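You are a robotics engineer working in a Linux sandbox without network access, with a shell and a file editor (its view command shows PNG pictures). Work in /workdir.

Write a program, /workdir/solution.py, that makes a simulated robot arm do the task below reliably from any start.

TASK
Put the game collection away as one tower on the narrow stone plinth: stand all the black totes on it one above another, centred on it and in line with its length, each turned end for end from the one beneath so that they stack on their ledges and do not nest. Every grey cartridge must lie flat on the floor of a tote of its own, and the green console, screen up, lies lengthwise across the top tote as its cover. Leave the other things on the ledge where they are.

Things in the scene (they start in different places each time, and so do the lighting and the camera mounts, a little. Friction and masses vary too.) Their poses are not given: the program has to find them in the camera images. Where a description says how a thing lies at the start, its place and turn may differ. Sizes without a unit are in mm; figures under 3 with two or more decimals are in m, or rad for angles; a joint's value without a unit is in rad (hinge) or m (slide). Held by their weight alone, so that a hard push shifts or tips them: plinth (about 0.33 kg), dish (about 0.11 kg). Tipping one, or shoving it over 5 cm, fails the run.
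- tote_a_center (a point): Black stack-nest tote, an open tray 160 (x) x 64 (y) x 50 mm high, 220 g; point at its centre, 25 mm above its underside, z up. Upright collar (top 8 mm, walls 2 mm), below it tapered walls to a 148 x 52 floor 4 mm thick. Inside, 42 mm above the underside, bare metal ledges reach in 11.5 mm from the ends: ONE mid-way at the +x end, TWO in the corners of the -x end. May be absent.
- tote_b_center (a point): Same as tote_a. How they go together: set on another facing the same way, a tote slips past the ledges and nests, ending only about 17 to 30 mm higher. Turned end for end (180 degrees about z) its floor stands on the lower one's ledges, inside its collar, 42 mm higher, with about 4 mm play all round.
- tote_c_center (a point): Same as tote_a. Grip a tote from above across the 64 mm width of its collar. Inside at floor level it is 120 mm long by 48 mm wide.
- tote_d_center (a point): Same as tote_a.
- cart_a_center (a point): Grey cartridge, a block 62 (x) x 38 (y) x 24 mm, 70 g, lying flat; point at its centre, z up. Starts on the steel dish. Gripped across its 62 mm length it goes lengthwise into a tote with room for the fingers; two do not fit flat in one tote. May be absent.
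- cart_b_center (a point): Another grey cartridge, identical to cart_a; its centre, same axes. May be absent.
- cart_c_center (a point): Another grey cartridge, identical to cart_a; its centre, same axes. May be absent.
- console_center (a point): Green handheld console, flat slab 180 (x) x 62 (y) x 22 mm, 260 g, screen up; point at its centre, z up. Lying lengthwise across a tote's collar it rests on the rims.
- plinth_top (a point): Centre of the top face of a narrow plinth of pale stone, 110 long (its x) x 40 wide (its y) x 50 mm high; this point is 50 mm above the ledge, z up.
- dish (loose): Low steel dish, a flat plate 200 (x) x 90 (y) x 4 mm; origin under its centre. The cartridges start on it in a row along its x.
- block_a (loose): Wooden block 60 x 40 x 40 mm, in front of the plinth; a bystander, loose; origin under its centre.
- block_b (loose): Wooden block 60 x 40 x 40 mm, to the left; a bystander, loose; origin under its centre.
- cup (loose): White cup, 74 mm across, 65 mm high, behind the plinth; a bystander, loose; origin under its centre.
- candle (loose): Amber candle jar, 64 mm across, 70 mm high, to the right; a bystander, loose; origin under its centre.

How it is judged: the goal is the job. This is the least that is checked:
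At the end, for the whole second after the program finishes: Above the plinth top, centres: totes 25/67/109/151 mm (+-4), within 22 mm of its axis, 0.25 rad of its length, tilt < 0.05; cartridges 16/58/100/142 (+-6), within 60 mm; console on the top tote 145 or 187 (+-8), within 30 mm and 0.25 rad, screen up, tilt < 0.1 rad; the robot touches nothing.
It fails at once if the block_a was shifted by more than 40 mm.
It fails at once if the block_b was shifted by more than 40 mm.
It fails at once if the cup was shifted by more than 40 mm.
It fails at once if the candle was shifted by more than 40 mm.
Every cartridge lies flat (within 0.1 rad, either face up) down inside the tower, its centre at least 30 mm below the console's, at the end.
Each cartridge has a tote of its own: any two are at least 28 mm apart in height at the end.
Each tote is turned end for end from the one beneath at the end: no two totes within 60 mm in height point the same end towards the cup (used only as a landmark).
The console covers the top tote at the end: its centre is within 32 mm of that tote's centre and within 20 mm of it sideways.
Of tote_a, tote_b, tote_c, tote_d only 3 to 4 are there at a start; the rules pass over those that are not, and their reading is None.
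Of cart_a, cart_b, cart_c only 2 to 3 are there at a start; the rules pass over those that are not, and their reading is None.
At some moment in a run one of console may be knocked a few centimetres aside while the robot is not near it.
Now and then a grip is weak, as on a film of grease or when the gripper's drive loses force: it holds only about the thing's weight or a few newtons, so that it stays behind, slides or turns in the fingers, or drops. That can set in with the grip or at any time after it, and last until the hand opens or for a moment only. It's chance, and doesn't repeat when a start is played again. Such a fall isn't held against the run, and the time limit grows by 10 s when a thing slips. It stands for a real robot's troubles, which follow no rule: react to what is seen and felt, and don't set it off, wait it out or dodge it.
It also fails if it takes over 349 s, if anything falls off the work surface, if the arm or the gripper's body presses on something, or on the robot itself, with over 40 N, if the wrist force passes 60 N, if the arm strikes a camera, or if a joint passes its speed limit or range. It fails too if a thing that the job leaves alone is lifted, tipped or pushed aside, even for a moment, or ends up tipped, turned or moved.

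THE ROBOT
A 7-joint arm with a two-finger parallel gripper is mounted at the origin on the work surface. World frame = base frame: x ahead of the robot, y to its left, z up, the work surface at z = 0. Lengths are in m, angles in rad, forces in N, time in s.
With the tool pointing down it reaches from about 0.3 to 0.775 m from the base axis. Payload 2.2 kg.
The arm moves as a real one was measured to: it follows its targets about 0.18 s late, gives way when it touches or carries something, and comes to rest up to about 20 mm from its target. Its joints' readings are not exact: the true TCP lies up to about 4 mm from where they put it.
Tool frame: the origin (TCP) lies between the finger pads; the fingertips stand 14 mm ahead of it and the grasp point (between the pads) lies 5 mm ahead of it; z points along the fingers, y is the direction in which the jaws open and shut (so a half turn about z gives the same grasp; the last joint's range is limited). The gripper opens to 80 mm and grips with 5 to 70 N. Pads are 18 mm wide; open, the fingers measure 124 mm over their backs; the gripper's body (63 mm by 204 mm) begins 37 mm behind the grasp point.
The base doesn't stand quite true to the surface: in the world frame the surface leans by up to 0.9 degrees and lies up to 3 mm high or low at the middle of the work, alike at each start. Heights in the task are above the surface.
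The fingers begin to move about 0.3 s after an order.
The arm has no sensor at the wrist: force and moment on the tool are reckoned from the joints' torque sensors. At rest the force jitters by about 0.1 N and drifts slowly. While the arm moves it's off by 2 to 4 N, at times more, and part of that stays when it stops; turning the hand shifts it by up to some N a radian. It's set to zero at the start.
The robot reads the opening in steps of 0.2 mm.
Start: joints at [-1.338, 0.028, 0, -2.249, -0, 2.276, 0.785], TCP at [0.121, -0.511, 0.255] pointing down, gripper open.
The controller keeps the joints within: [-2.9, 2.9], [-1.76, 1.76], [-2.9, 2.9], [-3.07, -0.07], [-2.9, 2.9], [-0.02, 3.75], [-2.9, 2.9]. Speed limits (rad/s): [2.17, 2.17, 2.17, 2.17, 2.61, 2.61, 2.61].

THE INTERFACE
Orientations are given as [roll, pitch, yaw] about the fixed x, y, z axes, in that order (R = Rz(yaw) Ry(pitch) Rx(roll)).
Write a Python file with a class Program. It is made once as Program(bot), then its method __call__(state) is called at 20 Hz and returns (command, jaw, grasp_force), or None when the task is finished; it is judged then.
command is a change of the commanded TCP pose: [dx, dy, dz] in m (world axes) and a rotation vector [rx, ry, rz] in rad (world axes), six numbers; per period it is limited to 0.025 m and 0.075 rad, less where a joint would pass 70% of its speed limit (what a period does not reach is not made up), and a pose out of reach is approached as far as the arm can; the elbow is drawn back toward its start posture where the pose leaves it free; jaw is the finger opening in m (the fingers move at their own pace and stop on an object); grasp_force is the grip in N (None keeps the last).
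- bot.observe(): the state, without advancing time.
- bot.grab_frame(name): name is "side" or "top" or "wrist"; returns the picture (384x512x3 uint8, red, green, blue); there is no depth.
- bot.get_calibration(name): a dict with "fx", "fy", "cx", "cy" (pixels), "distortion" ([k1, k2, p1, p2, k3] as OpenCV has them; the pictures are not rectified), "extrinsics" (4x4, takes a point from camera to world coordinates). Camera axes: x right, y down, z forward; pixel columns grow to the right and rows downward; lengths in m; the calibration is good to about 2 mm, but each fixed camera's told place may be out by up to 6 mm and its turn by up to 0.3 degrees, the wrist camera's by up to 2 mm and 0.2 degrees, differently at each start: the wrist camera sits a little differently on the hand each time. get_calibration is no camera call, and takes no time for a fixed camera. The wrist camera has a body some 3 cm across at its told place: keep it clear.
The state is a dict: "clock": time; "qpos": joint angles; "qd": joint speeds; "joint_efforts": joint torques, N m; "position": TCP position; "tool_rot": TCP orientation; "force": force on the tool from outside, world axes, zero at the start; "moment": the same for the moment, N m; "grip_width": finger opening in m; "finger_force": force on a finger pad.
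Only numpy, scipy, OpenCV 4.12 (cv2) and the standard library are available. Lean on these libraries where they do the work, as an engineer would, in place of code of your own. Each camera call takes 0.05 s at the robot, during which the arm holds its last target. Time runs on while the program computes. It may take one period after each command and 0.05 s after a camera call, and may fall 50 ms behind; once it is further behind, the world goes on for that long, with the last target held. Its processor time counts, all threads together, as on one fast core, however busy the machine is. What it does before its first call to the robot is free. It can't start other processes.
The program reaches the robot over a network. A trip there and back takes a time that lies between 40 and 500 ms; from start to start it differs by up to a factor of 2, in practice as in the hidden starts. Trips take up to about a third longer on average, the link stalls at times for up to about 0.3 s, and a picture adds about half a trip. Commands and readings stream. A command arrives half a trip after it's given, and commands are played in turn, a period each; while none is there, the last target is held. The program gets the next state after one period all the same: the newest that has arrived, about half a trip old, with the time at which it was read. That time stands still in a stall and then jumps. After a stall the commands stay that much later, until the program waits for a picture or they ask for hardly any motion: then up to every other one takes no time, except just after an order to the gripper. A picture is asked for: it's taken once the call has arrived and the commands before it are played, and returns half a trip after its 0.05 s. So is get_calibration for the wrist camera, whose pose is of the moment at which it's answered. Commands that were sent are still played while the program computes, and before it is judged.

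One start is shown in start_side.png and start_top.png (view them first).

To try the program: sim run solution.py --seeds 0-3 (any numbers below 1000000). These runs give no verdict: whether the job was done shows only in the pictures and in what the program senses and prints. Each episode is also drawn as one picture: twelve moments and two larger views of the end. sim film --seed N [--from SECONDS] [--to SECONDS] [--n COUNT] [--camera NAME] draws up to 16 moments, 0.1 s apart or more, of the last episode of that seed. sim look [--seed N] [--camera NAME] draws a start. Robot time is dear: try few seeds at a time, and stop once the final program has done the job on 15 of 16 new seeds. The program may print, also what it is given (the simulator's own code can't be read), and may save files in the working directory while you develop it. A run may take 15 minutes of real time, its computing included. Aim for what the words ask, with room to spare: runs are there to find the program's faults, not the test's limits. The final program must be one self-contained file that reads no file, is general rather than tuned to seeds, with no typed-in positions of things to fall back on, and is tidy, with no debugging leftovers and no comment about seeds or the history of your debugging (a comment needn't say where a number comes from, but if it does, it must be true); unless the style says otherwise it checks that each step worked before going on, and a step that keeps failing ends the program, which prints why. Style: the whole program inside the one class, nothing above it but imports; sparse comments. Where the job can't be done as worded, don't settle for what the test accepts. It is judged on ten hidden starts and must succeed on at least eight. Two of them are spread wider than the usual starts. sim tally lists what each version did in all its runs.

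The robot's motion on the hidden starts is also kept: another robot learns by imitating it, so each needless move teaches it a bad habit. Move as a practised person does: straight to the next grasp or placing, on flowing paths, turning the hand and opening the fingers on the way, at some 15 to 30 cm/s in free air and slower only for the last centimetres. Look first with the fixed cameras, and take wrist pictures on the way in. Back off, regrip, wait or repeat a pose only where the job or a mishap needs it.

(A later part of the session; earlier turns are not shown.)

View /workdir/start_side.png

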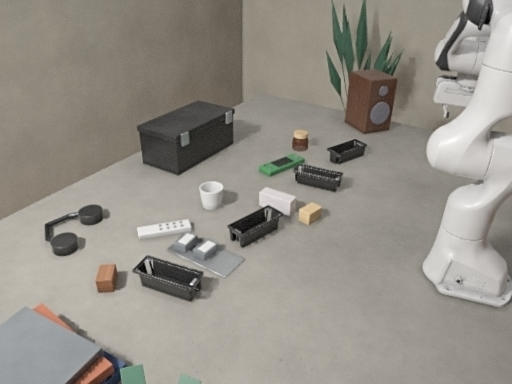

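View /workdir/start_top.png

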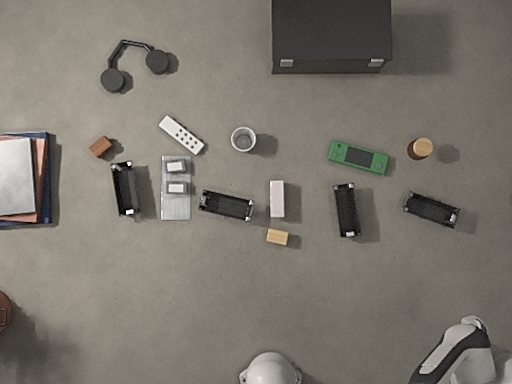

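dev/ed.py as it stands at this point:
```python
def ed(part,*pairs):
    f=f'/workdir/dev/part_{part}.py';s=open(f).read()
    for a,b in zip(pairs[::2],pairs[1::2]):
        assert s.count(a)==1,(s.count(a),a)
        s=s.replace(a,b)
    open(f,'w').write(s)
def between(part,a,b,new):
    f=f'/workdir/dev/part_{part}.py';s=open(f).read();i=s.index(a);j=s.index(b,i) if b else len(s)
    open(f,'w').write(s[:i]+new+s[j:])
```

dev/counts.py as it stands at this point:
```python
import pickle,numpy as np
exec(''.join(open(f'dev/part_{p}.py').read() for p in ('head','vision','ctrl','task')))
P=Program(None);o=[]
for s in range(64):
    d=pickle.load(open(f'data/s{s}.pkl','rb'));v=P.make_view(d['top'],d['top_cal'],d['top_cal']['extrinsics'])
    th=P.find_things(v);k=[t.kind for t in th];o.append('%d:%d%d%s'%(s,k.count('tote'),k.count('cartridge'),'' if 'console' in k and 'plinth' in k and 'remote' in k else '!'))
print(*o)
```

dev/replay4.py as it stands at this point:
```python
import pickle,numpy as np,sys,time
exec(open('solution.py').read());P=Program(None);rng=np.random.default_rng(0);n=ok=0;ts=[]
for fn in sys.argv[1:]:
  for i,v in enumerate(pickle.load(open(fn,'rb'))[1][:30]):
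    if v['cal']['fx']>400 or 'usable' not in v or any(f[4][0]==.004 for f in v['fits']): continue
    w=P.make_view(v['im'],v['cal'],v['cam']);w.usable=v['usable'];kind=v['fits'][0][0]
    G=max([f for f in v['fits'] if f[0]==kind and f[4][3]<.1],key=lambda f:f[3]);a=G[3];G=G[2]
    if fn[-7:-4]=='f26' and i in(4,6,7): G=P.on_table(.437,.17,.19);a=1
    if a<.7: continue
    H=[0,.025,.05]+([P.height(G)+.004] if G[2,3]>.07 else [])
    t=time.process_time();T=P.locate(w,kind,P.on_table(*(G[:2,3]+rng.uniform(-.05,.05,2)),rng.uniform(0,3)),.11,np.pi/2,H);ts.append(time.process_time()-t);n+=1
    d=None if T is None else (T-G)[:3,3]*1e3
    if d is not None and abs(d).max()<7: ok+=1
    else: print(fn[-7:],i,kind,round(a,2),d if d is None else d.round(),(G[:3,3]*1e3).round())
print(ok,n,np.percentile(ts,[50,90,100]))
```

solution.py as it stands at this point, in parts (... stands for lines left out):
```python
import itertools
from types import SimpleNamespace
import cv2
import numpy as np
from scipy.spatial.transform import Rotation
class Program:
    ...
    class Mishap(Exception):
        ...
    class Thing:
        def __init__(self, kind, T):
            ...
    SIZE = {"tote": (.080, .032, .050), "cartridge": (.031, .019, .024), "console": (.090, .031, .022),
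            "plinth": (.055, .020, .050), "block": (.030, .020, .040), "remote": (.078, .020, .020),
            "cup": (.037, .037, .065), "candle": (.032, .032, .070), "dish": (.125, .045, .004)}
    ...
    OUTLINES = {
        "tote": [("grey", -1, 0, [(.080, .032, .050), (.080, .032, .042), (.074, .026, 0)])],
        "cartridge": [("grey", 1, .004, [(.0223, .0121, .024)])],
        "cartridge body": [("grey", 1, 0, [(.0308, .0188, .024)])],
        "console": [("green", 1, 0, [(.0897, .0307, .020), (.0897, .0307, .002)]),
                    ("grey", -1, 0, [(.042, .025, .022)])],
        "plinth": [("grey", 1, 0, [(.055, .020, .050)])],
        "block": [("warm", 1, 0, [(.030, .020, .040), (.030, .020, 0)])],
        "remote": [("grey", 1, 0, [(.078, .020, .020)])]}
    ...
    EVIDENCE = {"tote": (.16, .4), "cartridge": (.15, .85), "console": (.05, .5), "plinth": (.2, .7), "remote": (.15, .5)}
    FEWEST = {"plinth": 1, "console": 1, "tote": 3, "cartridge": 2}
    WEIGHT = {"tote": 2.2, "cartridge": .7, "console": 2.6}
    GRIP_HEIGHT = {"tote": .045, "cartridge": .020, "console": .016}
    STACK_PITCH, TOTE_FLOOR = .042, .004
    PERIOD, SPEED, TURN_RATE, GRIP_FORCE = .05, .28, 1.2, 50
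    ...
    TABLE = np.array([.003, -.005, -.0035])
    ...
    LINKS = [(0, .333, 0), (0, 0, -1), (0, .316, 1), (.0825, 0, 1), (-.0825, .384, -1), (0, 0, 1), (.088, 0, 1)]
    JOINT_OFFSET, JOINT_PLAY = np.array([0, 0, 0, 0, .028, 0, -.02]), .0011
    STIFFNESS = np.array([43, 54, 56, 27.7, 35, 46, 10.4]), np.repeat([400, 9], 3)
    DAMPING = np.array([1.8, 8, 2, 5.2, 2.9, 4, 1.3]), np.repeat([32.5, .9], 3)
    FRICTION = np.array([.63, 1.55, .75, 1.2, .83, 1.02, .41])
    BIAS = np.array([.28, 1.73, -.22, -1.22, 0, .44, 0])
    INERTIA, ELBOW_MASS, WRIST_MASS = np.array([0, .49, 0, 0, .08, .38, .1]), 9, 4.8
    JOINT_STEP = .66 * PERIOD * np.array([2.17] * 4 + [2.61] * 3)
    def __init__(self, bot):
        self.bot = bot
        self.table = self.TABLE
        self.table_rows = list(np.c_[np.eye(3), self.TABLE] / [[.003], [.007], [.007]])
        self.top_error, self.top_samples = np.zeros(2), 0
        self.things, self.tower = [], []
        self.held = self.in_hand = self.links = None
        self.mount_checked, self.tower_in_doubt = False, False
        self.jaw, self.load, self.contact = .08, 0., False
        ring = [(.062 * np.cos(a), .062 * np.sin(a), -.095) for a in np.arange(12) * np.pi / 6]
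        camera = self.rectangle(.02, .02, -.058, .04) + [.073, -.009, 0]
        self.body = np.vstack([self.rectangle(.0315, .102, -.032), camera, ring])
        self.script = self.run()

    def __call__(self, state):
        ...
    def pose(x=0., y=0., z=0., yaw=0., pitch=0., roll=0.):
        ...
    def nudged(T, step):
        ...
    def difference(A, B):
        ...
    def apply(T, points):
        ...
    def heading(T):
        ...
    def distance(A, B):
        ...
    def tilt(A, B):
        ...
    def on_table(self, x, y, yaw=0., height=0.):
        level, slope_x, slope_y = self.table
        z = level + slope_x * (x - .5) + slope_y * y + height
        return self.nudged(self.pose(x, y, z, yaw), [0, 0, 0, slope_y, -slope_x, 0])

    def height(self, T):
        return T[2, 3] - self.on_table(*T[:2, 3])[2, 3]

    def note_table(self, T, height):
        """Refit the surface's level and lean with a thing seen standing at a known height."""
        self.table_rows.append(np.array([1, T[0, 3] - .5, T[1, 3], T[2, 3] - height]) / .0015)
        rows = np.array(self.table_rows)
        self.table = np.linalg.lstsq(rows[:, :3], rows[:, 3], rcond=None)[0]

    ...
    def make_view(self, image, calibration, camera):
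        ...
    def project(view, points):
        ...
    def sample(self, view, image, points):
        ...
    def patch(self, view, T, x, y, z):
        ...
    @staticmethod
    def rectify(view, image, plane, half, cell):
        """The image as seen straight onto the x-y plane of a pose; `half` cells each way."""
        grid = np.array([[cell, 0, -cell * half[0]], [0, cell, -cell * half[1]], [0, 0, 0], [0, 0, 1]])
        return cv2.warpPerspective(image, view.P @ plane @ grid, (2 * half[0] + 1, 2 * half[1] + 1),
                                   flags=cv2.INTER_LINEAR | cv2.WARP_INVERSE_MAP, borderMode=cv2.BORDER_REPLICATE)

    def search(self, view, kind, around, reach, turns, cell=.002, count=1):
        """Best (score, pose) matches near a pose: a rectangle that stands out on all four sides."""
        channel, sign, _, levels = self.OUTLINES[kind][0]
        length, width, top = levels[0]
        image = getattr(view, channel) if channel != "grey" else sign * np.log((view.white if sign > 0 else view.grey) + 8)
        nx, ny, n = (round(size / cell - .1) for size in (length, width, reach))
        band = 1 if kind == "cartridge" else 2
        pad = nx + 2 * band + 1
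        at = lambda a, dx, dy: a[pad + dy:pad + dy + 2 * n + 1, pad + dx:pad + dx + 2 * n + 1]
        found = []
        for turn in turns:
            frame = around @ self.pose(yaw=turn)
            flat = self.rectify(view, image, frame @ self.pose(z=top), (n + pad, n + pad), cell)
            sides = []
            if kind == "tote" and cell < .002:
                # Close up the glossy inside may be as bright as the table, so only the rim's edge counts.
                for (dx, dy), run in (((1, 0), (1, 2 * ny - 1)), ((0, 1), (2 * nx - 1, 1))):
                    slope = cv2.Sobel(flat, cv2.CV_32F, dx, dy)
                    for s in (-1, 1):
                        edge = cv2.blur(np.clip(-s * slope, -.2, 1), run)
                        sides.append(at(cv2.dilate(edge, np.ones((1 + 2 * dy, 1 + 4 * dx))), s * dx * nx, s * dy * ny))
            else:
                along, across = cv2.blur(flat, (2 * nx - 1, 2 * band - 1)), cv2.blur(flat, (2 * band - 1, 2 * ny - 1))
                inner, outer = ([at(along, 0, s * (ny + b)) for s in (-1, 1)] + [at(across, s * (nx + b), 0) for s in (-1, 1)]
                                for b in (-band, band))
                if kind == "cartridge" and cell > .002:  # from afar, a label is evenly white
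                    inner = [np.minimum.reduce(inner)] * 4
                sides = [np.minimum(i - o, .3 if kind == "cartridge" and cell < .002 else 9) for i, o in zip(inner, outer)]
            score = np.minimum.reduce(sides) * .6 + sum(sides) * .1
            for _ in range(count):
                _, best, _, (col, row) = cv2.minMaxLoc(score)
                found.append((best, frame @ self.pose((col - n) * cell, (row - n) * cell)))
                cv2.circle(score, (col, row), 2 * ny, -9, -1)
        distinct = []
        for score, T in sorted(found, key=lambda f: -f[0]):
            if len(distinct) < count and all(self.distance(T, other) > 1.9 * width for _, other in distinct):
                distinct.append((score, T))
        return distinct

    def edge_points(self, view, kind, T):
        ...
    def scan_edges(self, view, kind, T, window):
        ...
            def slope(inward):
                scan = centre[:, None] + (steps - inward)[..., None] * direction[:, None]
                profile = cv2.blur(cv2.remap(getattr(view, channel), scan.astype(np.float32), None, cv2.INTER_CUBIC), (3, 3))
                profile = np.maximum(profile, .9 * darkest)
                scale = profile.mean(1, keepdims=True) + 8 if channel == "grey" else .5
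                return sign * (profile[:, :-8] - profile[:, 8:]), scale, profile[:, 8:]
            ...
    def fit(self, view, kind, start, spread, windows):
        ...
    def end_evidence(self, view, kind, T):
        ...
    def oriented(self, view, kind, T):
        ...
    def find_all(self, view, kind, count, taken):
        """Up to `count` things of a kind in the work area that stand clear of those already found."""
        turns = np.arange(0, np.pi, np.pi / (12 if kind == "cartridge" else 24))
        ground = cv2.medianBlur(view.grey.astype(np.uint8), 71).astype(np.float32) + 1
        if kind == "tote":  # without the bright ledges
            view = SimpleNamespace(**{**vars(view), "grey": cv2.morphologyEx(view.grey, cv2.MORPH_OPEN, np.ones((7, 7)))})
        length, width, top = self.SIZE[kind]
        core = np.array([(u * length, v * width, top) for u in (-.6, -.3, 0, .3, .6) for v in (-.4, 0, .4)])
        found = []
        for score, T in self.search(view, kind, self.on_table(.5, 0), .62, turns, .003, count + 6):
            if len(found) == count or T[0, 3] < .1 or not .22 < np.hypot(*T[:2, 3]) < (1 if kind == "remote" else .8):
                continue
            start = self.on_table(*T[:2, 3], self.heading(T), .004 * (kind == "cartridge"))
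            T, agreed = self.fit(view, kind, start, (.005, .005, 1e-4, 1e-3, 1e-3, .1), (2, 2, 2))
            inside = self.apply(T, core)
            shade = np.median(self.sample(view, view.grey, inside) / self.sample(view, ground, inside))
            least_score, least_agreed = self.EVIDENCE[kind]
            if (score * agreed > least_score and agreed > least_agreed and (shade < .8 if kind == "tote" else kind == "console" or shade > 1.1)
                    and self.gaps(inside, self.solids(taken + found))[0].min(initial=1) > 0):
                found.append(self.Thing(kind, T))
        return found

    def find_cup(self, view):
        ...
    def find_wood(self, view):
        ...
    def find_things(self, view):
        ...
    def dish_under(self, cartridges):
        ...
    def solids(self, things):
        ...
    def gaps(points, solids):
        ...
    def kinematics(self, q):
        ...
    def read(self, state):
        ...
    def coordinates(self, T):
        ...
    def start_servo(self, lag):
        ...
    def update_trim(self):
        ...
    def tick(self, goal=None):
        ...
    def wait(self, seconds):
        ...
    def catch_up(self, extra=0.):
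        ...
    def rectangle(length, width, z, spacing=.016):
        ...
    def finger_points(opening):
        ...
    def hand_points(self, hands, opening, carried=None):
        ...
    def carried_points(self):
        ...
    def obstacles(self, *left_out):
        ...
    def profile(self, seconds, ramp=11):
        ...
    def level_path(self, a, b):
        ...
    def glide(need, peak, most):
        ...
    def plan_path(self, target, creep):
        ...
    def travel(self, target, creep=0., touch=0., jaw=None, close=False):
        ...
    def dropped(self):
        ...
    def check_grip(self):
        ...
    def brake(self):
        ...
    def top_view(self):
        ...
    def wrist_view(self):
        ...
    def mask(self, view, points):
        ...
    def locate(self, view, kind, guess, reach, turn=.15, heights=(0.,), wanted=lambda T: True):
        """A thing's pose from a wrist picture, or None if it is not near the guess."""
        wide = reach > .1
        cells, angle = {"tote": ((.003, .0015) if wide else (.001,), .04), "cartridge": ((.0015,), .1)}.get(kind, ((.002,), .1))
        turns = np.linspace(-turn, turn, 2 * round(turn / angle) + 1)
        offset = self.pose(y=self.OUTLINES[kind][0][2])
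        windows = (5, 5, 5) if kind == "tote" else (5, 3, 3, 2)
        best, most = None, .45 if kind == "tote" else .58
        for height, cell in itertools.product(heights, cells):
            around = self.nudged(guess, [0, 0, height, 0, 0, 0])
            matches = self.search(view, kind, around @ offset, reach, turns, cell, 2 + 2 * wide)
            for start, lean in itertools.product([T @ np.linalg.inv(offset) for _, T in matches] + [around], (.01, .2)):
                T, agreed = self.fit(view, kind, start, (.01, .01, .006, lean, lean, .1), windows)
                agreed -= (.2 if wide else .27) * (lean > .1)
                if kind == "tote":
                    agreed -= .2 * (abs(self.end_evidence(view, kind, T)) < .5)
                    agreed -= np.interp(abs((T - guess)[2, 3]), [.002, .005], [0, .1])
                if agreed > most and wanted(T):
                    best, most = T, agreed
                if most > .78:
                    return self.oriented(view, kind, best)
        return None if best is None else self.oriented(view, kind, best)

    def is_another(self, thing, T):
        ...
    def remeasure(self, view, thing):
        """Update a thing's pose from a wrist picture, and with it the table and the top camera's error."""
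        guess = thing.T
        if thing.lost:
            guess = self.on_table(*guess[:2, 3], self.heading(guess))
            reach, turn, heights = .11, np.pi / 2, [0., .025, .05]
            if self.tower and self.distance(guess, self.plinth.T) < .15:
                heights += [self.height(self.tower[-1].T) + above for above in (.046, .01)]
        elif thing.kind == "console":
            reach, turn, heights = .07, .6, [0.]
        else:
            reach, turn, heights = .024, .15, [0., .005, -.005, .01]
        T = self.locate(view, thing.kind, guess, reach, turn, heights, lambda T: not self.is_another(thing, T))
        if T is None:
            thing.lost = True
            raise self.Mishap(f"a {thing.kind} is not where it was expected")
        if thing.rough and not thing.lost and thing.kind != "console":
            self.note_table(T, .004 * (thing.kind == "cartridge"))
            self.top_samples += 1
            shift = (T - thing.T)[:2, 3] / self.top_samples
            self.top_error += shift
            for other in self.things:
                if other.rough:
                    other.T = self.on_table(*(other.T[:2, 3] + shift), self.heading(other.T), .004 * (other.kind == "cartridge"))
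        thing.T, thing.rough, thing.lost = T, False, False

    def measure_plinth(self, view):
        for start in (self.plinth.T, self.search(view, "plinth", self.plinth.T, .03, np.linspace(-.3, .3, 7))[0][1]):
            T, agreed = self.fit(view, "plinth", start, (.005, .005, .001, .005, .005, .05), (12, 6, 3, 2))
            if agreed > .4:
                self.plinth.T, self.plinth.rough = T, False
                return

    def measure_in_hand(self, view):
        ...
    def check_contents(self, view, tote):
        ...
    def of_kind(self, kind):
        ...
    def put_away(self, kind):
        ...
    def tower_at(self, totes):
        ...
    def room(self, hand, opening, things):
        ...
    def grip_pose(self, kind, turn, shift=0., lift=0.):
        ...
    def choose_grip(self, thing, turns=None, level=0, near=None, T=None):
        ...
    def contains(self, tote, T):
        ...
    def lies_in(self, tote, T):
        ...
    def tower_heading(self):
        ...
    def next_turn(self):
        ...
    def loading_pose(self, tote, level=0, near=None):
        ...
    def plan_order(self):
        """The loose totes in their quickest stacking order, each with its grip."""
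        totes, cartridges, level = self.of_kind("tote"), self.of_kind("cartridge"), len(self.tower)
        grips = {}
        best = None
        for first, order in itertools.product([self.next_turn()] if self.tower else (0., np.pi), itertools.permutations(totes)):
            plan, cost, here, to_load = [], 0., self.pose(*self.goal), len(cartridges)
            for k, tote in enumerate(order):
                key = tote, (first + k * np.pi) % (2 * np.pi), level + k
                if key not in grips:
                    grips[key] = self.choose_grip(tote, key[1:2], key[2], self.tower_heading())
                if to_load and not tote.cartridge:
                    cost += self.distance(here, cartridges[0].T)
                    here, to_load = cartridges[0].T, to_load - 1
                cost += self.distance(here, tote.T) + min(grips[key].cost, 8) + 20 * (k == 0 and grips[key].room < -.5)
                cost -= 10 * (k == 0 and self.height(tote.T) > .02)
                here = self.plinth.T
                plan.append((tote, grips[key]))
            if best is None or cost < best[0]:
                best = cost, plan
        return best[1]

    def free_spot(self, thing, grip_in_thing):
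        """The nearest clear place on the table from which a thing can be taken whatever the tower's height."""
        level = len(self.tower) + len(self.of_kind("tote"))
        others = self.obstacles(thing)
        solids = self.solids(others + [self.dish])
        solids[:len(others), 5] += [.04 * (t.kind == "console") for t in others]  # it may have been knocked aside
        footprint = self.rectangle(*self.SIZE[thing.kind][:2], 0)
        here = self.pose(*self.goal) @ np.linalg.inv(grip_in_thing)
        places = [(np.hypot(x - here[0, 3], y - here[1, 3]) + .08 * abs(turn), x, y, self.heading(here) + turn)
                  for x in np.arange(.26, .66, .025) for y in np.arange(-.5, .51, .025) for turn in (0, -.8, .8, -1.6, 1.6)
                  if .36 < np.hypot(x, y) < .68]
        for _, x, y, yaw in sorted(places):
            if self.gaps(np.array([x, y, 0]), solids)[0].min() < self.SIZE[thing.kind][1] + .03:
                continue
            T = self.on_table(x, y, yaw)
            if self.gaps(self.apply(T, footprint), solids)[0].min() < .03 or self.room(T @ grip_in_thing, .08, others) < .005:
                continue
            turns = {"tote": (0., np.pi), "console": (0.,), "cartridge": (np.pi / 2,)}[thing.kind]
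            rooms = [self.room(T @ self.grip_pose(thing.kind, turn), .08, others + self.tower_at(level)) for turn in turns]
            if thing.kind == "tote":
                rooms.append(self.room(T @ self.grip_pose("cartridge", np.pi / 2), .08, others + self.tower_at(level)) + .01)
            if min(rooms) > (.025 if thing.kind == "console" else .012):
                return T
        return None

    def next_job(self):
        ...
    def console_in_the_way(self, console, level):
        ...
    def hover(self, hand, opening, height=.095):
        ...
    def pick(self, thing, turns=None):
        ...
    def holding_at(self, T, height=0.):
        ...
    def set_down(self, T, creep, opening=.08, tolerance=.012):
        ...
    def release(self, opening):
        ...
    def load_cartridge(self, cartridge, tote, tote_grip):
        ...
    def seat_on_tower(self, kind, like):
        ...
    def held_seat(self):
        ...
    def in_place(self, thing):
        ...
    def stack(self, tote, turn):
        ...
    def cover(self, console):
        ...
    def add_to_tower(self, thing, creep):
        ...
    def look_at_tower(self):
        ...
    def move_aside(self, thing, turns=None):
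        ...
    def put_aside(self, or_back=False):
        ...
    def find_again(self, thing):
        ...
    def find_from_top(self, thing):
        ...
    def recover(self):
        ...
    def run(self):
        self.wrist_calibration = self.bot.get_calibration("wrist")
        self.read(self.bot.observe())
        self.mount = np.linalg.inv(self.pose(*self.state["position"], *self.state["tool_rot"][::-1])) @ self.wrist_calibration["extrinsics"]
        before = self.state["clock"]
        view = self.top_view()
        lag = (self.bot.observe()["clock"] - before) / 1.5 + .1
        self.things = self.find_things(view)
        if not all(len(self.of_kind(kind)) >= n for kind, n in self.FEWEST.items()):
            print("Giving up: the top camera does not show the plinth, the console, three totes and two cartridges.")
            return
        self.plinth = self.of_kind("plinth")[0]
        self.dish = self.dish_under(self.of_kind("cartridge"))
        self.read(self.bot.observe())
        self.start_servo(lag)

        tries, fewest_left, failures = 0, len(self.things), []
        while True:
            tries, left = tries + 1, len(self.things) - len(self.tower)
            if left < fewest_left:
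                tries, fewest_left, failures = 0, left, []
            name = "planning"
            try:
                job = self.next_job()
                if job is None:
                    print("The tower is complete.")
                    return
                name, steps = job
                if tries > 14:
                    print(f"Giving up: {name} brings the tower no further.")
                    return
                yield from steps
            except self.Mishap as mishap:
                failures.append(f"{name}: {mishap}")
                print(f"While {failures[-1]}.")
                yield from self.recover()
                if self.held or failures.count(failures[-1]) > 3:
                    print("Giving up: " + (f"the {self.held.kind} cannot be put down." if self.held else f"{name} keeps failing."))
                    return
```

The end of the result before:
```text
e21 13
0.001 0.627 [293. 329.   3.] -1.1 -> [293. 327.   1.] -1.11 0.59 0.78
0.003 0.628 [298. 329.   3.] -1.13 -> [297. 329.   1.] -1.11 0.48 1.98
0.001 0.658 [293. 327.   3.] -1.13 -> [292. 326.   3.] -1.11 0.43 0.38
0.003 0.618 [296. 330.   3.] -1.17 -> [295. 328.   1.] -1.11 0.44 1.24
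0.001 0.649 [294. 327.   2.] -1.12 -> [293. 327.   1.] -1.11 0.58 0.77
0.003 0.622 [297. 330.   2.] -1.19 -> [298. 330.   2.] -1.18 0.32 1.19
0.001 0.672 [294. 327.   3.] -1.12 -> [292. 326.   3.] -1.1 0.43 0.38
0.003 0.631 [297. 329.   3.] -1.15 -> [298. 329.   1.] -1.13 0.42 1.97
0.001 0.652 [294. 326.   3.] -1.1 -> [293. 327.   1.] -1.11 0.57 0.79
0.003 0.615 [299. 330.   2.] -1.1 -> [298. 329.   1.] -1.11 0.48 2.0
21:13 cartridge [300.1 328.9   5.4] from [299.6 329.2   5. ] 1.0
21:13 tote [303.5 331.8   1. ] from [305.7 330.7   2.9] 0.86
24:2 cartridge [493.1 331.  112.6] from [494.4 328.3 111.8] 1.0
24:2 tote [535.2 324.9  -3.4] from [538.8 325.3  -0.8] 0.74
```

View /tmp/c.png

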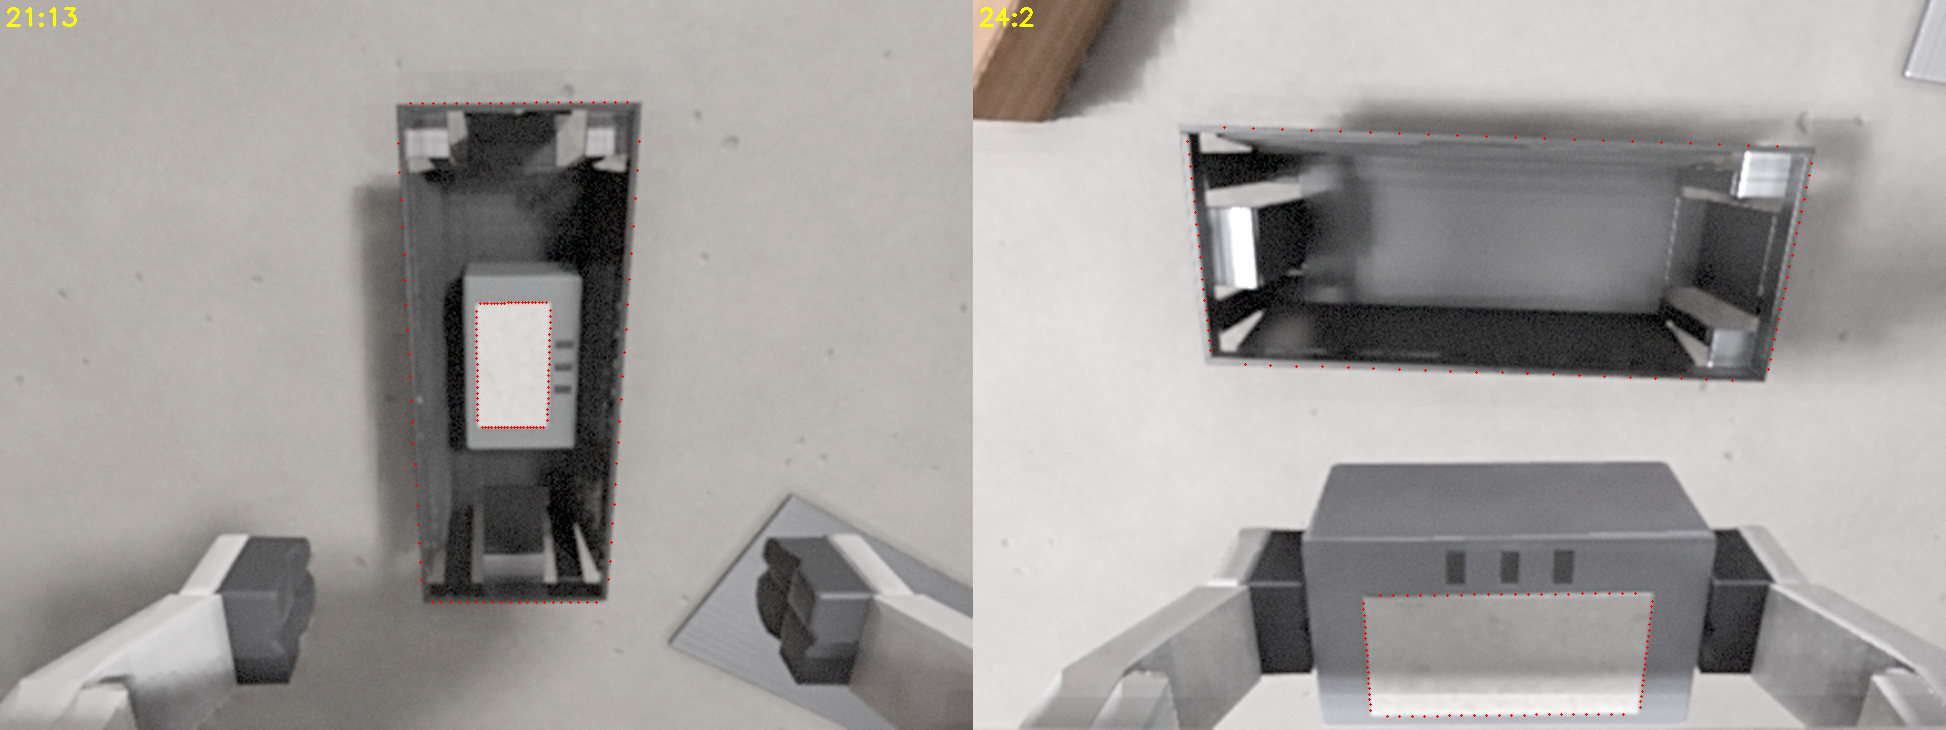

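```bash
cd /workdir/dev; python3 - <<'E'
from ed import *
ed('vision','turns, cell=.002, count=1):','turns, cell=.002, count=1, apart=None):',
'''        band = 1 if kind''','''        apart = apart or 1.9 * width
        band = 1 if kind''','cv2.circle(score, (col, row), 2 * ny, -9, -1)','cv2.circle(score, (col, row), round(apart / cell), -9, -1)',
'> 1.9 * width for _, other','> apart for _, other')
ed('task','''            matches = self.search(view, kind, around @ offset, reach, turns, cell, 2 + 2 * wide)
''','''            matches = self.search(view, kind, around @ offset, reach, turns, cell, 4, apart)
''','''        wide = reach > .1
''','''        wide = reach > .1
        apart = .005 if kind == "tote" or kind == "cartridge" and not wide else None
''','''            reach, turn, heights = .11, np.pi / 2, [0., .025, .05]
            if self.tower and self.distance(guess, self.plinth.T) < .15:
                heights += [self.height(self.tower[-1].T) + above for above in (.046, .01)]
''','''            reach, turn, heights = .11, np.pi / 2, [0., .05, .025]
            if self.tower and self.distance(guess, self.plinth.T) < .15:
                heights = [self.height(self.tower[-1].T) + above for above in (.046, .01)] + heights
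''')
E
cd ..; cat dev/part_head.py dev/part_vision.py dev/part_ctrl.py dev/part_task.py > solution.py
sed -i 's/H=\[0,.025,.05\]/H=[0,.05,.025]/' dev/replay4.py
OMP_NUM_THREADS=1 python3 dev/replay4.py data/keep/{c6,c7,c8,d15,d16,d18,d19,e20,e21,e22,e23,f24,f26,f27}.pkl | grep -v cartridge & OMP_NUM_THREADS=1 python3 dev/replay3.py data/keep/{b3,c6,c7,c8,c9,d15,d16,d18,d19,e20,e21,e22,e23,f24,f27}.pkl | grep -v inhand >/tmp/r3; wait; cat /tmp/r3; OMP_NUM_THREADS=1 python3 dev/counts.py
```

```text
/c6.pkl 20 tote 0.91 [-13.   5.  -6.] [465.  55.  57.]
/c7.pkl 26 console 0.76 [127. -35.  -2.] [465.  94. 227.]
d19.pkl 6 tote 0.79 [  5.   6. -49.] [478.   0.  52.]
149 173 [0.03147264 0.63509376 0.85142863]
p/c6.pkl 22 6 [0.69, 0.69, 0.7, 0.68, 0.7, 0.7] [ 1.9  1.2  2.4  5.6  6.7 11.6] [423.  -82.8   3.7]
p/c7.pkl 9 6 [0.76, 0.61, 0.76, 0.77, 0.76, 0.67] [ 1.7  2.6  3.2 12.6  8.3  3.5] [ 523.9 -189.7    3.5]
p/c7.pkl 27 none
/d18.pkl 9 6 [0.68, 0.67, 0.7, 0.7, 0.68, 0.72] [2.4 5.3 6.2 5.2 6.7 7.5] [ 515.8 -454.3    4.5]
139 [0.35 0.42 0.52 8.31 7.61 1.42] [0.61  0.679 0.89 ] 6.08273381294964
0:32 1:33 2:32 3:32 4:32 5:42 6:32 7:42 8:42 9:43 10:33 11:32 12:33 13:42 14:43 15:43 16:33 17:32 18:42 19:32 20:42 21:33 22:33 23:33 24:32 25:43 26:42 27:33 28:33 29:32 30:32 31:43 32:32 33:43 34:32 35:42 36:43 37:43 38:42 39:42 40:32 41:42 42:43 43:32 44:33 45:33 46:33 47:32 48:33 49:42 50:33 51:42 52:43 53:32 54:43 55:33 56:43 57:32 58:32 59:33 60:33 61:42 62:33 63:42
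```

```bash
cd /workdir; awk 'length>124{print FILENAME":"FNR": "length": "$0}' dev/part_*.py; python3 -m pyflakes solution.py 2>&1 | head; grep -n '#' solution.py | grep -v -- '-----'; grep -c '"""' solution.py; for w in rough looked_for dish opening held_width; do echo $w $(grep -c "\.$w" solution.py); done
```

```text
dev/part_ctrl.py:56: 128:         """One period's command: the goal pose, plus the lead that overcomes the joints' inertia, damping, friction and load."""
dev/part_task.py:31: 128:         cells, angle = {"tote": ((.003, .0015) if wide else (.001,), .04), "cartridge": ((.0015,), .1)}.get(kind, ((.002,), .1))
dev/part_task.py:81: 129:                     other.T = self.on_table(*(other.T[:2, 3] + shift), self.heading(other.T), .004 * (other.kind == "cartridge"))
dev/part_task.py:95: 130:         slips = itertools.product((0, *np.outer(np.arange(1, 8) * .08, (-1, 1)).ravel()), (0, .004, .008, .012), (0, -.004, .004))
dev/part_task.py:214: 128:         for first, order in itertools.product([self.next_turn()] if self.tower else (0., np.pi), itertools.permutations(totes)):
dev/part_task.py:246: 126:             if self.gaps(self.apply(T, footprint), solids)[0].min() < .03 or self.room(T @ grip_in_thing, .08, others) < .005:
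dev/part_task.py:251: 125:                 rooms.append(self.room(T @ self.grip_pose("cartridge", np.pi / 2), .08, others + self.tower_at(level)) + .01)
dev/part_task.py:339: 129:         while self.now < deadline and not (self.state["finger_force"] > 5 and abs(self.state["grip_width"] - grip.width) < .002):
dev/part_task.py:461: 133:         yield from self.travel(self.hover(self.pose(*top.T[:3, 3], self.tower_heading()) @ self.grip_pose("tote", 0.), .08), jaw=.08)
dev/part_task.py:552: 140:         self.mount = np.linalg.inv(self.pose(*self.state["position"], *self.state["tool_rot"][::-1])) @ self.wrist_calibration["extrinsics"]
dev/part_task.py:586: 131:                     print("Giving up: " + (f"the {self.held.kind} cannot be put down." if self.held else f"{name} keeps failing."))
dev/part_vision.py:113: 126:                 inner, outer = ([at(along, 0, s * (ny + b)) for s in (-1, 1)] + [at(across, s * (nx + b), 0) for s in (-1, 1)]
dev/part_vision.py:145: 126:         """For points on a thing's outlines: their pixels, the outward direction there, and the offset to the image's edge."""
dev/part_vision.py:163: 125:                 profile = cv2.blur(cv2.remap(getattr(view, channel), scan.astype(np.float32), None, cv2.INTER_CUBIC), (3, 3))
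dev/part_vision.py:177: 128:         return SimpleNamespace(points=self.apply(T, local).reshape(-1, 3), pixels=pixels.reshape(-1, 2), out=out.reshape(-1, 2),
dev/part_vision.py:191: 130:             J = np.array([((self.project(view, scan.points + 1e-4 * m) - scan.pixels) * scan.out).sum(1) for m in moves]).T / 1e-4
dev/part_vision.py:198: 126:                 step = np.linalg.lstsq(np.vstack([J * weight[:, None], firmness]), np.r_[miss * weight, prior], rcond=None)[0]
dev/part_vision.py:209: 139:             stripes = lambda y: np.dot([-2, 3, -2, 3, -2], np.log(self.patch(view, T, (-.0082, .0082), y, .024) + 8).reshape(5, 5).mean(1))
dev/part_vision.py:241: 143:             if (score * agreed > least_score and agreed > least_agreed and (shade < .8 if kind == "tote" else kind == "console" or shade > 1.1)
dev/part_vision.py:254: 127:                                                 flat.shape[::-1], borderMode=cv2.BORDER_REPLICATE) for r in (.026, .034, .042))
dev/part_vision.py:295: 127:             rows.append([*thing.T[:2, 3], self.heading(thing.T), length - radius, width - radius, radius, thing.T[2, 3] + top])
18:            self.rough = True  # seen by the top camera only
22:    # Half length, half width and height. A thing's frame is under its centre, x along its length.
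26:    # Rectangles seen on a thing: image channel, sign of (inside - outside), offset in y, and the
27:    # (half length, half width, height) of each level that may form the outline.
37:    # Least contrast, and least share of the outline, for a find in the top picture.
45:    # The surface's level and lean as the wrist camera has measured them; each run refines them.
47:    # The arm's links (a, d, alpha), and its joints' errors and servo as fitted to recorded pictures and motion.
178:                # Close up the glossy inside may be as bright as the table, so only the rim's edge counts.
188:                if kind == "cartridge" and cell > .002:  # from afar, a label is evenly white
227:        # A tote's rim is 2 mm wide: its outer edge may have a second edge inside it, but none outside.
229:        # Nothing darker than a cartridge's body counts, which leaves only the edge of its label.
247:        # Against a shadow the outer edge may vanish, and a lone edge is then the inner one.
281:            # Three dark marks stand beside the label, on the side with the wider margin.
301:        if kind == "tote":  # without the bright ledges
446:        # The robot steers the elbow itself, so find the elbow motion that goes with its target.
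523:        bulge = max(0, min(.34, radius[0], radius[-1]) - radius.min())  # keeps clear of the base
615:        # Waiting for a picture makes up whatever delay stalls of the link have added.
713:            # The jaws hold it centred, so what seems off centre is the camera's own offset.
837:        solids[:len(others), 5] += [.04 * (t.kind == "console") for t in others]  # it may have been knocked aside
946:        # The jaws centre the thing and square it up; along them it stays where it was.
1024:            # The tote hides what is beneath it, so the plinth is looked at from the side it is approached from.
1032:            # The next tote meets this one midway between the heights of these two measurements.
1038:            # It may have been knocked aside since the first look.
55
rough 6
looked_for 4
dish 2
opening 6
held_width 2
```

```bash
cd /workdir/dev; python3 - <<'E'
from ed import *
ed('ctrl',"One period's command: the goal pose, plus the lead that overcomes the joints' inertia, damping, friction and load.","One period's command: the goal pose, plus a lead for the joints' inertia, damping, friction and load.")
ed('task','''        cells, angle = {"tote": ((.003, .0015) if wide else (.001,), .04), "cartridge": ((.0015,), .1)}.get(kind, ((.002,), .1))
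''','''        cells = {"tote": (.003, .0015) if wide else (.001,), "cartridge": (.0015,)}.get(kind, (.002,))
        angle = .04 if kind == "tote" else .1
''',
'''            self.note_table(T, .004 * (thing.kind == "cartridge"))''','''            self.note_table(T, self.start_height(thing.kind))''',
'''                    other.T = self.on_table(*(other.T[:2, 3] + shift), self.heading(other.T), .004 * (other.kind == "cartridge"))
''','''                    x, y = other.T[:2, 3] + shift
                    other.T = self.on_table(x, y, self.heading(other.T), self.start_height(other.kind))
''',
'''        slips = itertools.product((0, *np.outer(np.arange(1, 8) * .08, (-1, 1)).ravel()), (0, .004, .008, .012), (0, -.004, .004))
''','''        slips = itertools.product(np.arange(-7, 8) * .08, (0, .004, .008, .012), (0, -.004, .004))
''',
'''        grips = {}
        best = None
        for first, order in itertools.product([self.next_turn()] if self.tower else (0., np.pi), itertools.permutations(totes)):
''','''        first_turns = [self.next_turn()] if self.tower else (0., np.pi)
        grips, best = {}, None
        for first, order in itertools.product(first_turns, itertools.permutations(totes)):
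''',
'''            if self.gaps(self.apply(T, footprint), solids)[0].min() < .03 or self.room(T @ grip_in_thing, .08, others) < .005:
                continue
''','''            if (self.gaps(self.apply(T, footprint), solids)[0].min() < .03
                    or self.room(T @ grip_in_thing, .08, others) < .005):
                continue
''','''.08, others + self.tower_at(level)) for turn''','''.08, later) for turn''',
'''np.pi / 2), .08, others + self.tower_at(level)) + .01)''','''np.pi / 2), .08, later) + .01)''',
'''        level = len(self.tower) + len(self.of_kind("tote"))
        others = self.obstacles(thing)
''','''        others = self.obstacles(thing)
        later = others + self.tower_at(len(self.tower) + len(self.of_kind("tote")))
''',
'''        while self.now < deadline and not (self.state["finger_force"] > 5 and abs(self.state["grip_width"] - grip.width) < .002):
''','''        while self.now < deadline and (self.state["finger_force"] < 5 or abs(self.state["grip_width"] - grip.width) > .002):
''',
'''        yield from self.travel(self.hover(self.pose(*top.T[:3, 3], self.tower_heading()) @ self.grip_pose("tote", 0.), .08), jaw=.08)
''','''        grip = self.pose(*top.T[:3, 3], self.tower_heading()) @ self.grip_pose("tote", 0.)
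        yield from self.travel(self.hover(grip, .08), jaw=.08)
''',
'''        self.mount = np.linalg.inv(self.pose(*self.state["position"], *self.state["tool_rot"][::-1])) @ self.wrist_calibration["extrinsics"]
''','''        told_hand = self.pose(*self.state["position"], *self.state["tool_rot"][::-1])
        self.mount = np.linalg.inv(told_hand) @ self.wrist_calibration["extrinsics"]
''',
'''                if self.held or failures.count(failures[-1]) > 3:
                    print("Giving up: " + (f"the {self.held.kind} cannot be put down." if self.held else f"{name} keeps failing."))
                    return
''','''                if self.held:
                    print(f"Giving up: the {self.held.kind} cannot be put down.")
                    return
                if failures.count(failures[-1]) > 3:
                    print(f"Giving up: {name} keeps failing.")
                    return
''','''        self.plinth.T, self.plinth.rough = T, False''','''        self.plinth.T, self.plinth.rough = T, False''')
ed('head','''    def note_table(''','''    def start_height(self, kind):
        return self.SIZE["dish"][2] if kind == "cartridge" else 0.

    def note_table(''','''        self.jaw, self.load, self.contact = .08, 0., False
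''','''        self.jaw = self.opening = .08
        self.load, self.contact = 0., False
''')
ed('vision','''                inner, outer = ([at(along, 0, s * (ny + b)) for s in (-1, 1)] + [at(across, s * (nx + b), 0) for s in (-1, 1)]
                                for b in (-band, band))
''','''                inner, outer = ([at(along, 0, s * (ny + b)) for s in (-1, 1)]
                                + [at(across, s * (nx + b), 0) for s in (-1, 1)] for b in (-band, band))
''',"For points on a thing's outlines: their pixels, the outward direction there, and the offset to the image's edge.","For points on a thing's outlines: their pixels, the outward direction, and the offset to the edge seen.",
'''                scan = centre[:, None] + (steps - inward)[..., None] * direction[:, None]
                profile = cv2.blur(cv2.remap(getattr(view, channel), scan.astype(np.float32), None, cv2.INTER_CUBIC), (3, 3))
''','''                scan = np.float32(centre[:, None] + (steps - inward)[..., None] * direction[:, None])
                profile = cv2.blur(cv2.remap(getattr(view, channel), scan, None, cv2.INTER_CUBIC), (3, 3))
''','''pixels=pixels.reshape(-1, 2), out=out.reshape(-1, 2),
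                               miss=miss, if_inner=miss + rims.ravel() * lone, seen=seen, close_up=close_up,
                               trust=seen * (abs(miss) < window) * np.clip(edge / .08 - .4, 0, 1))''','''pixels=pixels.reshape(-1, 2),
                               out=out.reshape(-1, 2), miss=miss, if_inner=miss + rims.ravel() * lone, seen=seen,
                               close_up=close_up, trust=seen * (abs(miss) < window) * np.clip(edge / .08 - .4, 0, 1))''',
'''            J = np.array([((self.project(view, scan.points + 1e-4 * m) - scan.pixels) * scan.out).sum(1) for m in moves]).T / 1e-4
''','''            J = np.array([((self.project(view, scan.points + 1e-4 * move) - scan.pixels) * scan.out).sum(1)
                          for move in moves]).T / 1e-4
''','''                step = np.linalg.lstsq(np.vstack([J * weight[:, None], firmness]), np.r_[miss * weight, prior], rcond=None)[0]
''','''                rows = np.vstack([J * weight[:, None], firmness])
                step = np.linalg.lstsq(rows, np.r_[miss * weight, prior], rcond=None)[0]
''','''            stripes = lambda y: np.dot([-2, 3, -2, 3, -2], np.log(self.patch(view, T, (-.0082, .0082), y, .024) + 8).reshape(5, 5).mean(1))
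            return stripes((-.016, -.012)) - stripes((.020, .024))
''','''            near, far = (np.log(self.patch(view, T, (-.0082, .0082), y, .024) + 8).reshape(5, 5).mean(1)
                         for y in ((-.016, -.012), (.020, .024)))
            return np.dot([-2, 3, -2, 3, -2], near - far)
''','''            if (score * agreed > least_score and agreed > least_agreed and (shade < .8 if kind == "tote" else kind == "console" or shade > 1.1)
''','''            right_shade = shade < .8 if kind == "tote" else kind == "console" or shade > 1.1
            if (score * agreed > least_score and agreed > least_agreed and right_shade
''','''self.heading(T), .004 * (kind == "cartridge"))''','''self.heading(T), self.start_height(kind))''',
'''flat.shape[::-1], borderMode=cv2.BORDER_REPLICATE) for r in (.026, .034, .042))''','''flat.shape[::-1], borderMode=cv2.BORDER_REPLICATE)
                                 for r in (.026, .034, .042))''',
'''            rows.append([*thing.T[:2, 3], self.heading(thing.T), length - radius, width - radius, radius, thing.T[2, 3] + top])
''','''            x, y, z = thing.T[:3, 3]
            rows.append([x, y, self.heading(thing.T), length - radius, width - radius, radius, z + top])
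''')
E
cd ..; cat dev/part_head.py dev/part_vision.py dev/part_ctrl.py dev/part_task.py > solution.py; awk 'length>124' solution.py; OMP_NUM_THREADS=1 python3 dev/counts.py | md5sum;  OMP_NUM_THREADS=1 python3 dev/counts.py | cut -c1-100; md5sum solution.py
run(){ for s in "$@"; do echo $s; done | xargs -P4 -I{} sh -c 'sim run solution.py --seeds {} > /tmp/out_{}.txt 2>&1'; for s in "$@"; do grep -v '^1 run' /tmp/out_$s.txt; done; }; run 100 101 102 103
```

```text
                inner, outer = ([at(along, 0, s * (ny + b)) for s in (-1, 1)] + [at(across, s * (nx + b), 0) for s in (-1, 1)]
        """For points on a thing's outlines: their pixels, the outward direction there, and the offset to the image's edge."""
                profile = cv2.blur(cv2.remap(getattr(view, channel), scan.astype(np.float32), None, cv2.INTER_CUBIC), (3, 3))
        return SimpleNamespace(points=self.apply(T, local).reshape(-1, 3), pixels=pixels.reshape(-1, 2), out=out.reshape(-1, 2),
            J = np.array([((self.project(view, scan.points + 1e-4 * m) - scan.pixels) * scan.out).sum(1) for m in moves]).T / 1e-4
                step = np.linalg.lstsq(np.vstack([J * weight[:, None], firmness]), np.r_[miss * weight, prior], rcond=None)[0]
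            stripes = lambda y: np.dot([-2, 3, -2, 3, -2], np.log(self.patch(view, T, (-.0082, .0082), y, .024) + 8).reshape(5, 5).mean(1))
            if (score * agreed > least_score and agreed > least_agreed and (shade < .8 if kind == "tote" else kind == "console" or shade > 1.1)
                                                flat.shape[::-1], borderMode=cv2.BORDER_REPLICATE) for r in (.026, .034, .042))
            rows.append([*thing.T[:2, 3], self.heading(thing.T), length - radius, width - radius, radius, thing.T[2, 3] + top])
da063c71a57276804edbd5cf34124e5b  -
0:32 1:33 2:32 3:32 4:32 5:42 6:32 7:42 8:42 9:43 10:33 11:32 12:33 13:42 14:43 15:43 16:33 17:32 18
69e188981cade797d00f82313d2bd948  solution.py
seed 100: stopped at 5.22 s: the program stopped with an error, or used up its computing time (5.22 s, 0.47 s of it while the program computed)
  peaks (forces smoothed over 0.04 s; joint_speed as a share of its limit): {'wrist_N': 1.35, 'joint_speed': 0.4}
  printed:
    Traceback (most recent call last):
      File "/workdir/solution.py", line 73, in __call__
        return next(self.script, None)
      File "/workdir/solution.py", line 1186, in run
        yield from steps
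      File "/workdir/solution.py", line 982, in load_cartridge
        yield from self.pick(cartridge)
      File "/workdir/solution.py", line 928, in pick
        self.remeasure(view, thing)
        ~~~~~~~~~~~~~~^^^^^^^^^^^^^
      File "/workdir/solution.py", line 677, in remeasure
        self.note_table(T, self.start_height(thing.kind))
                           ^^^^^^^^^^^^^^^^^
    AttributeError: 'Program' object has no attribute 'start_height'
seed 100 drawn, picture: /workdir/pics/film_100_100.png
seed 101: stopped at 3.70 s: the program stopped with an error, or used up its computing time (3.7 s, 0.43 s of it while the program computed)
  peaks (forces smoothed over 0.04 s; joint_speed as a share of its limit): {'wrist_N': 1.3, 'joint_speed': 0.25}
  printed:
    Traceback (most recent call last):
      File "/workdir/solution.py", line 73, in __call__
        return next(self.script, None)
      File "/workdir/solution.py", line 1186, in run
        yield from steps
      File "/workdir/solution.py", line 982, in load_cartridge
        yield from self.pick(cartridge)
      File "/workdir/solution.py", line 928, in pick
        self.remeasure(view, thing)
        ~~~~~~~~~~~~~~^^^^^^^^^^^^^
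      File "/workdir/solution.py", line 677, in remeasure
        self.note_table(T, self.start_height(thing.kind))
                           ^^^^^^^^^^^^^^^^^
    AttributeError: 'Program' object has no attribute 'start_height'
seed 101 drawn, picture: /workdir/pics/film_99_101.png
seed 102: stopped at 3.41 s: the program stopped with an error, or used up its computing time (3.41 s, 0.52 s of it while the program computed)
  peaks (forces smoothed over 0.04 s; joint_speed as a share of its limit): {'wrist_N': 1.22, 'joint_speed': 0.18}
  printed:
    Traceback (most recent call last):
      File "/workdir/solution.py", line 73, in __call__
        return next(self.script, None)
      File "/workdir/solution.py", line 1186, in run
        yield from steps
      File "/workdir/solution.py", line 982, in load_cartridge
        yield from self.pick(cartridge)
      File "/workdir/solution.py", line 928, in pick
        self.remeasure(view, thing)
        ~~~~~~~~~~~~~~^^^^^^^^^^^^^
      File "/workdir/solution.py", line 677, in remeasure
        self.note_table(T, self.start_height(thing.kind))
                           ^^^^^^^^^^^^^^^^^
    AttributeError: 'Program' object has no attribute 'start_height'
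seed 102 drawn, picture: /workdir/pics/film_102_102.png
seed 103: stopped at 5.24 s: the program stopped with an error, or used up its computing time (5.24 s, 0.5 s of it while the program computed)
  peaks (forces smoothed over 0.04 s; joint_speed as a share of its limit): {'wrist_N': 1.24, 'joint_speed': 0.35}
  printed:
    Traceback (most recent call last):
      File "/workdir/solution.py", line 73, in __call__
        return next(self.script, None)
      File "/workdir/solution.py", line 1186, in run
        yield from steps
      File "/workdir/solution.py", line 982, in load_cartridge
        yield from self.pick(cartridge)
      File "/workdir/solution.py", line 928, in pick
        self.remeasure(view, thing)
        ~~~~~~~~~~~~~~^^^^^^^^^^^^^
      File "/workdir/solution.py", line 677, in remeasure
        self.note_table(T, self.start_height(thing.kind))
                           ^^^^^^^^^^^^^^^^^
    AttributeError: 'Program' object has no attribute 'start_height'
seed 103 drawn, picture: /workdir/pics/film_101_103.png
Traceback (most recent call last):
  File "<stdin>", line 55, in <module>
  File "/workdir/dev/ed.py", line 4, in ed
    assert s.count(a)==1,(s.count(a),a)
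           ^^^^^^^^^^^^^
AssertionError: (0, '    def note_table(')
```

```bash
cd /workdir/dev; python3 - <<'E' || exit
from ed import *
ed('vision','''    def note_table(''','''    def start_height(self, kind):
        return self.SIZE["dish"][2] if kind == "cartridge" else 0.

    def note_table(''')
ed('head','''        self.jaw, self.load, self.contact = .08, 0., False
''','''        self.jaw = self.opening = .08
        self.load, self.contact = 0., False
''')
ed('vision','''                inner, outer = ([at(along, 0, s * (ny + b)) for s in (-1, 1)] + [at(across, s * (nx + b), 0) for s in (-1, 1)]
                                for b in (-band, band))
''','''                inner, outer = ([at(along, 0, s * (ny + b)) for s in (-1, 1)]
                                + [at(across, s * (nx + b), 0) for s in (-1, 1)] for b in (-band, band))
''',"For points on a thing's outlines: their pixels, the outward direction there, and the offset to the image's edge.","For points on a thing's outlines: their pixels, the outward direction, and the offset to the edge seen.",
'''                scan = centre[:, None] + (steps - inward)[..., None] * direction[:, None]
                profile = cv2.blur(cv2.remap(getattr(view, channel), scan.astype(np.float32), None, cv2.INTER_CUBIC), (3, 3))
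''','''                scan = np.float32(centre[:, None] + (steps - inward)[..., None] * direction[:, None])
                profile = cv2.blur(cv2.remap(getattr(view, channel), scan, None, cv2.INTER_CUBIC), (3, 3))
''','''pixels=pixels.reshape(-1, 2), out=out.reshape(-1, 2),
                               miss=miss, if_inner=miss + rims.ravel() * lone, seen=seen, close_up=close_up,
                               trust=seen * (abs(miss) < window) * np.clip(edge / .08 - .4, 0, 1))''','''pixels=pixels.reshape(-1, 2),
                               out=out.reshape(-1, 2), miss=miss, if_inner=miss + rims.ravel() * lone, seen=seen,
                               close_up=close_up, trust=seen * (abs(miss) < window) * np.clip(edge / .08 - .4, 0, 1))''',
'''            J = np.array([((self.project(view, scan.points + 1e-4 * m) - scan.pixels) * scan.out).sum(1) for m in moves]).T / 1e-4
''','''            J = np.array([((self.project(view, scan.points + 1e-4 * move) - scan.pixels) * scan.out).sum(1)
                          for move in moves]).T / 1e-4
''','''                step = np.linalg.lstsq(np.vstack([J * weight[:, None], firmness]), np.r_[miss * weight, prior], rcond=None)[0]
''','''                rows = np.vstack([J * weight[:, None], firmness])
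                step = np.linalg.lstsq(rows, np.r_[miss * weight, prior], rcond=None)[0]
''','''            stripes = lambda y: np.dot([-2, 3, -2, 3, -2], np.log(self.patch(view, T, (-.0082, .0082), y, .024) + 8).reshape(5, 5).mean(1))
            return stripes((-.016, -.012)) - stripes((.020, .024))
''','''            near, far = (np.log(self.patch(view, T, (-.0082, .0082), y, .024) + 8).reshape(5, 5).mean(1)
                         for y in ((-.016, -.012), (.020, .024)))
            return np.dot([-2, 3, -2, 3, -2], near - far)
''','''            if (score * agreed > least_score and agreed > least_agreed and (shade < .8 if kind == "tote" else kind == "console" or shade > 1.1)
''','''            right_shade = shade < .8 if kind == "tote" else kind == "console" or shade > 1.1
            if (score * agreed > least_score and agreed > least_agreed and right_shade
''','''self.heading(T), .004 * (kind == "cartridge"))''','''self.heading(T), self.start_height(kind))''',
'''flat.shape[::-1], borderMode=cv2.BORDER_REPLICATE) for r in (.026, .034, .042))''','''flat.shape[::-1], borderMode=cv2.BORDER_REPLICATE)
                                 for r in (.026, .034, .042))''',
'''            rows.append([*thing.T[:2, 3], self.heading(thing.T), length - radius, width - radius, radius, thing.T[2, 3] + top])
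''','''            x, y, z = thing.T[:3, 3]
            rows.append([x, y, self.heading(thing.T), length - radius, width - radius, radius, z + top])
''')
E
cd ..; cat dev/part_head.py dev/part_vision.py dev/part_ctrl.py dev/part_task.py > solution.py; awk 'length>124' solution.py; OMP_NUM_THREADS=1 python3 dev/counts.py | md5sum; python3 - <<'E'
import re
s=open('solution.py').read()
used=set(re.findall(r'self\.(\w+)',s)); defs=set(re.findall(r'def (\w+)',s))|set(re.findall(r'class (\w+)',s))
asg=set(w for l in s.splitlines() if ' = ' in l for w in re.findall(r'\w+',l.rsplit(' = ',1)[0]))
print('undefined',used-defs-asg,'unused',[d for d in defs if len(re.findall(r'\b%s\b'%d,s))<2])
E
OMP_NUM_THREADS=1 python3 dev/replay3.py data/keep/e2{0,1}.pkl | tail -3; rm -f /tmp/things*.pkl; OMP_NUM_THREADS=1 python3 dev/plan_test.py 2>&1 | tail -25 | cut -c1-170
```

```text
da063c71a57276804edbd5cf34124e5b  -
undefined set() unused ['Program', '__call__']
  inhand /e20.pkl 17 tote [-0.4  0.3 -3.4  4.3 -2.   0.8] 9 0.88 0.84 0.03s
  inhand /e21.pkl 18 console [ -0.3   0.3  -1.5   1.7 -25.2  -5.5] 17 0.85 0.78 0.06s
17 [0.32 0.37 0.4  8.95 7.39 0.99] [0.81  0.826 0.89 ] 1.2941176470588236
40 car tot/1.1 car tot/0.5 tot/0.9 con 0.06s
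41 car tot/1.4 car tot/0.1 tot/0.7 tot/1.3 con 0.03s
42 car tot/0.7 car tot/1.8 car tot/0.3 tot/0.3 cons-70 0.10s
43 car tot/0.6 car tot/0.7 tot/1.3 con 0.03s
44 car tot/1.0 car tot/1.6 car tot/0.8 con 0.02s
45 car tot/0.8 car tot/1.0 car tot/0.6 con 0.02s
46 car tot/0.8 car tot/0.8 car[0] tot/0.2 con 0.04s
47 car tot/1.3 car tot/1.2 tot/0.4 con 0.02s
48 car tot/1.0 car tot/1.6 car tot/0.4 con 0.03s
49 car car tot/0.3 tot/1.8 tot/0.4 tot/0.4 cons25 0.04s
50 car tot/0.2 car tot/1.4 car tot/1.3 con 0.03s
51 ASIDE con>100 car car tot/1.4 tot/0.2 tot/0.2 tot/1.4 con 0.07s
52 car tot/1.0 car tot/0.4 car tot/2.3 tot/1.0 con 0.04s
53 ASIDE con>107 car tot/0.4 car tot/1.5 tot/0.4 con 0.05s
54 car tot/1.7 car tot/0.2 car tot/0.2 tot/0.9 cons25 0.08s
55 car tot/0.1 car tot/1.9 car tot/0.5 cons40 0.08s
56 ASIDE con>354 car tot/2.7 car tot/1.3 car tot/0.3 tot/0.1 con 0.09s
57 car tot/0.2 car tot/2.1 tot/0.6 con 0.03s
58 car tot/0.3 car tot/2.7 tot/0.3 cons25 0.10s
59 car tot/1.4 car tot/0.3 car tot/1.5 con 0.03s
60 car car tot/1.5 car tot/1.7 tot/1.3 con 0.03s
61 car car tot/1.7 tot/0.1 tot/0.7 tot/0.5 con 0.05s
62 car car car tot/1.4 tot/0.9 tot/2.0 con 0.04s
63 ASIDE con>352 car tot/0.1 car tot/1.4 tot/0.9 tot/0.2 con 0.10s
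knock blocked 0.025830258302583026 0.01014760147601476
```

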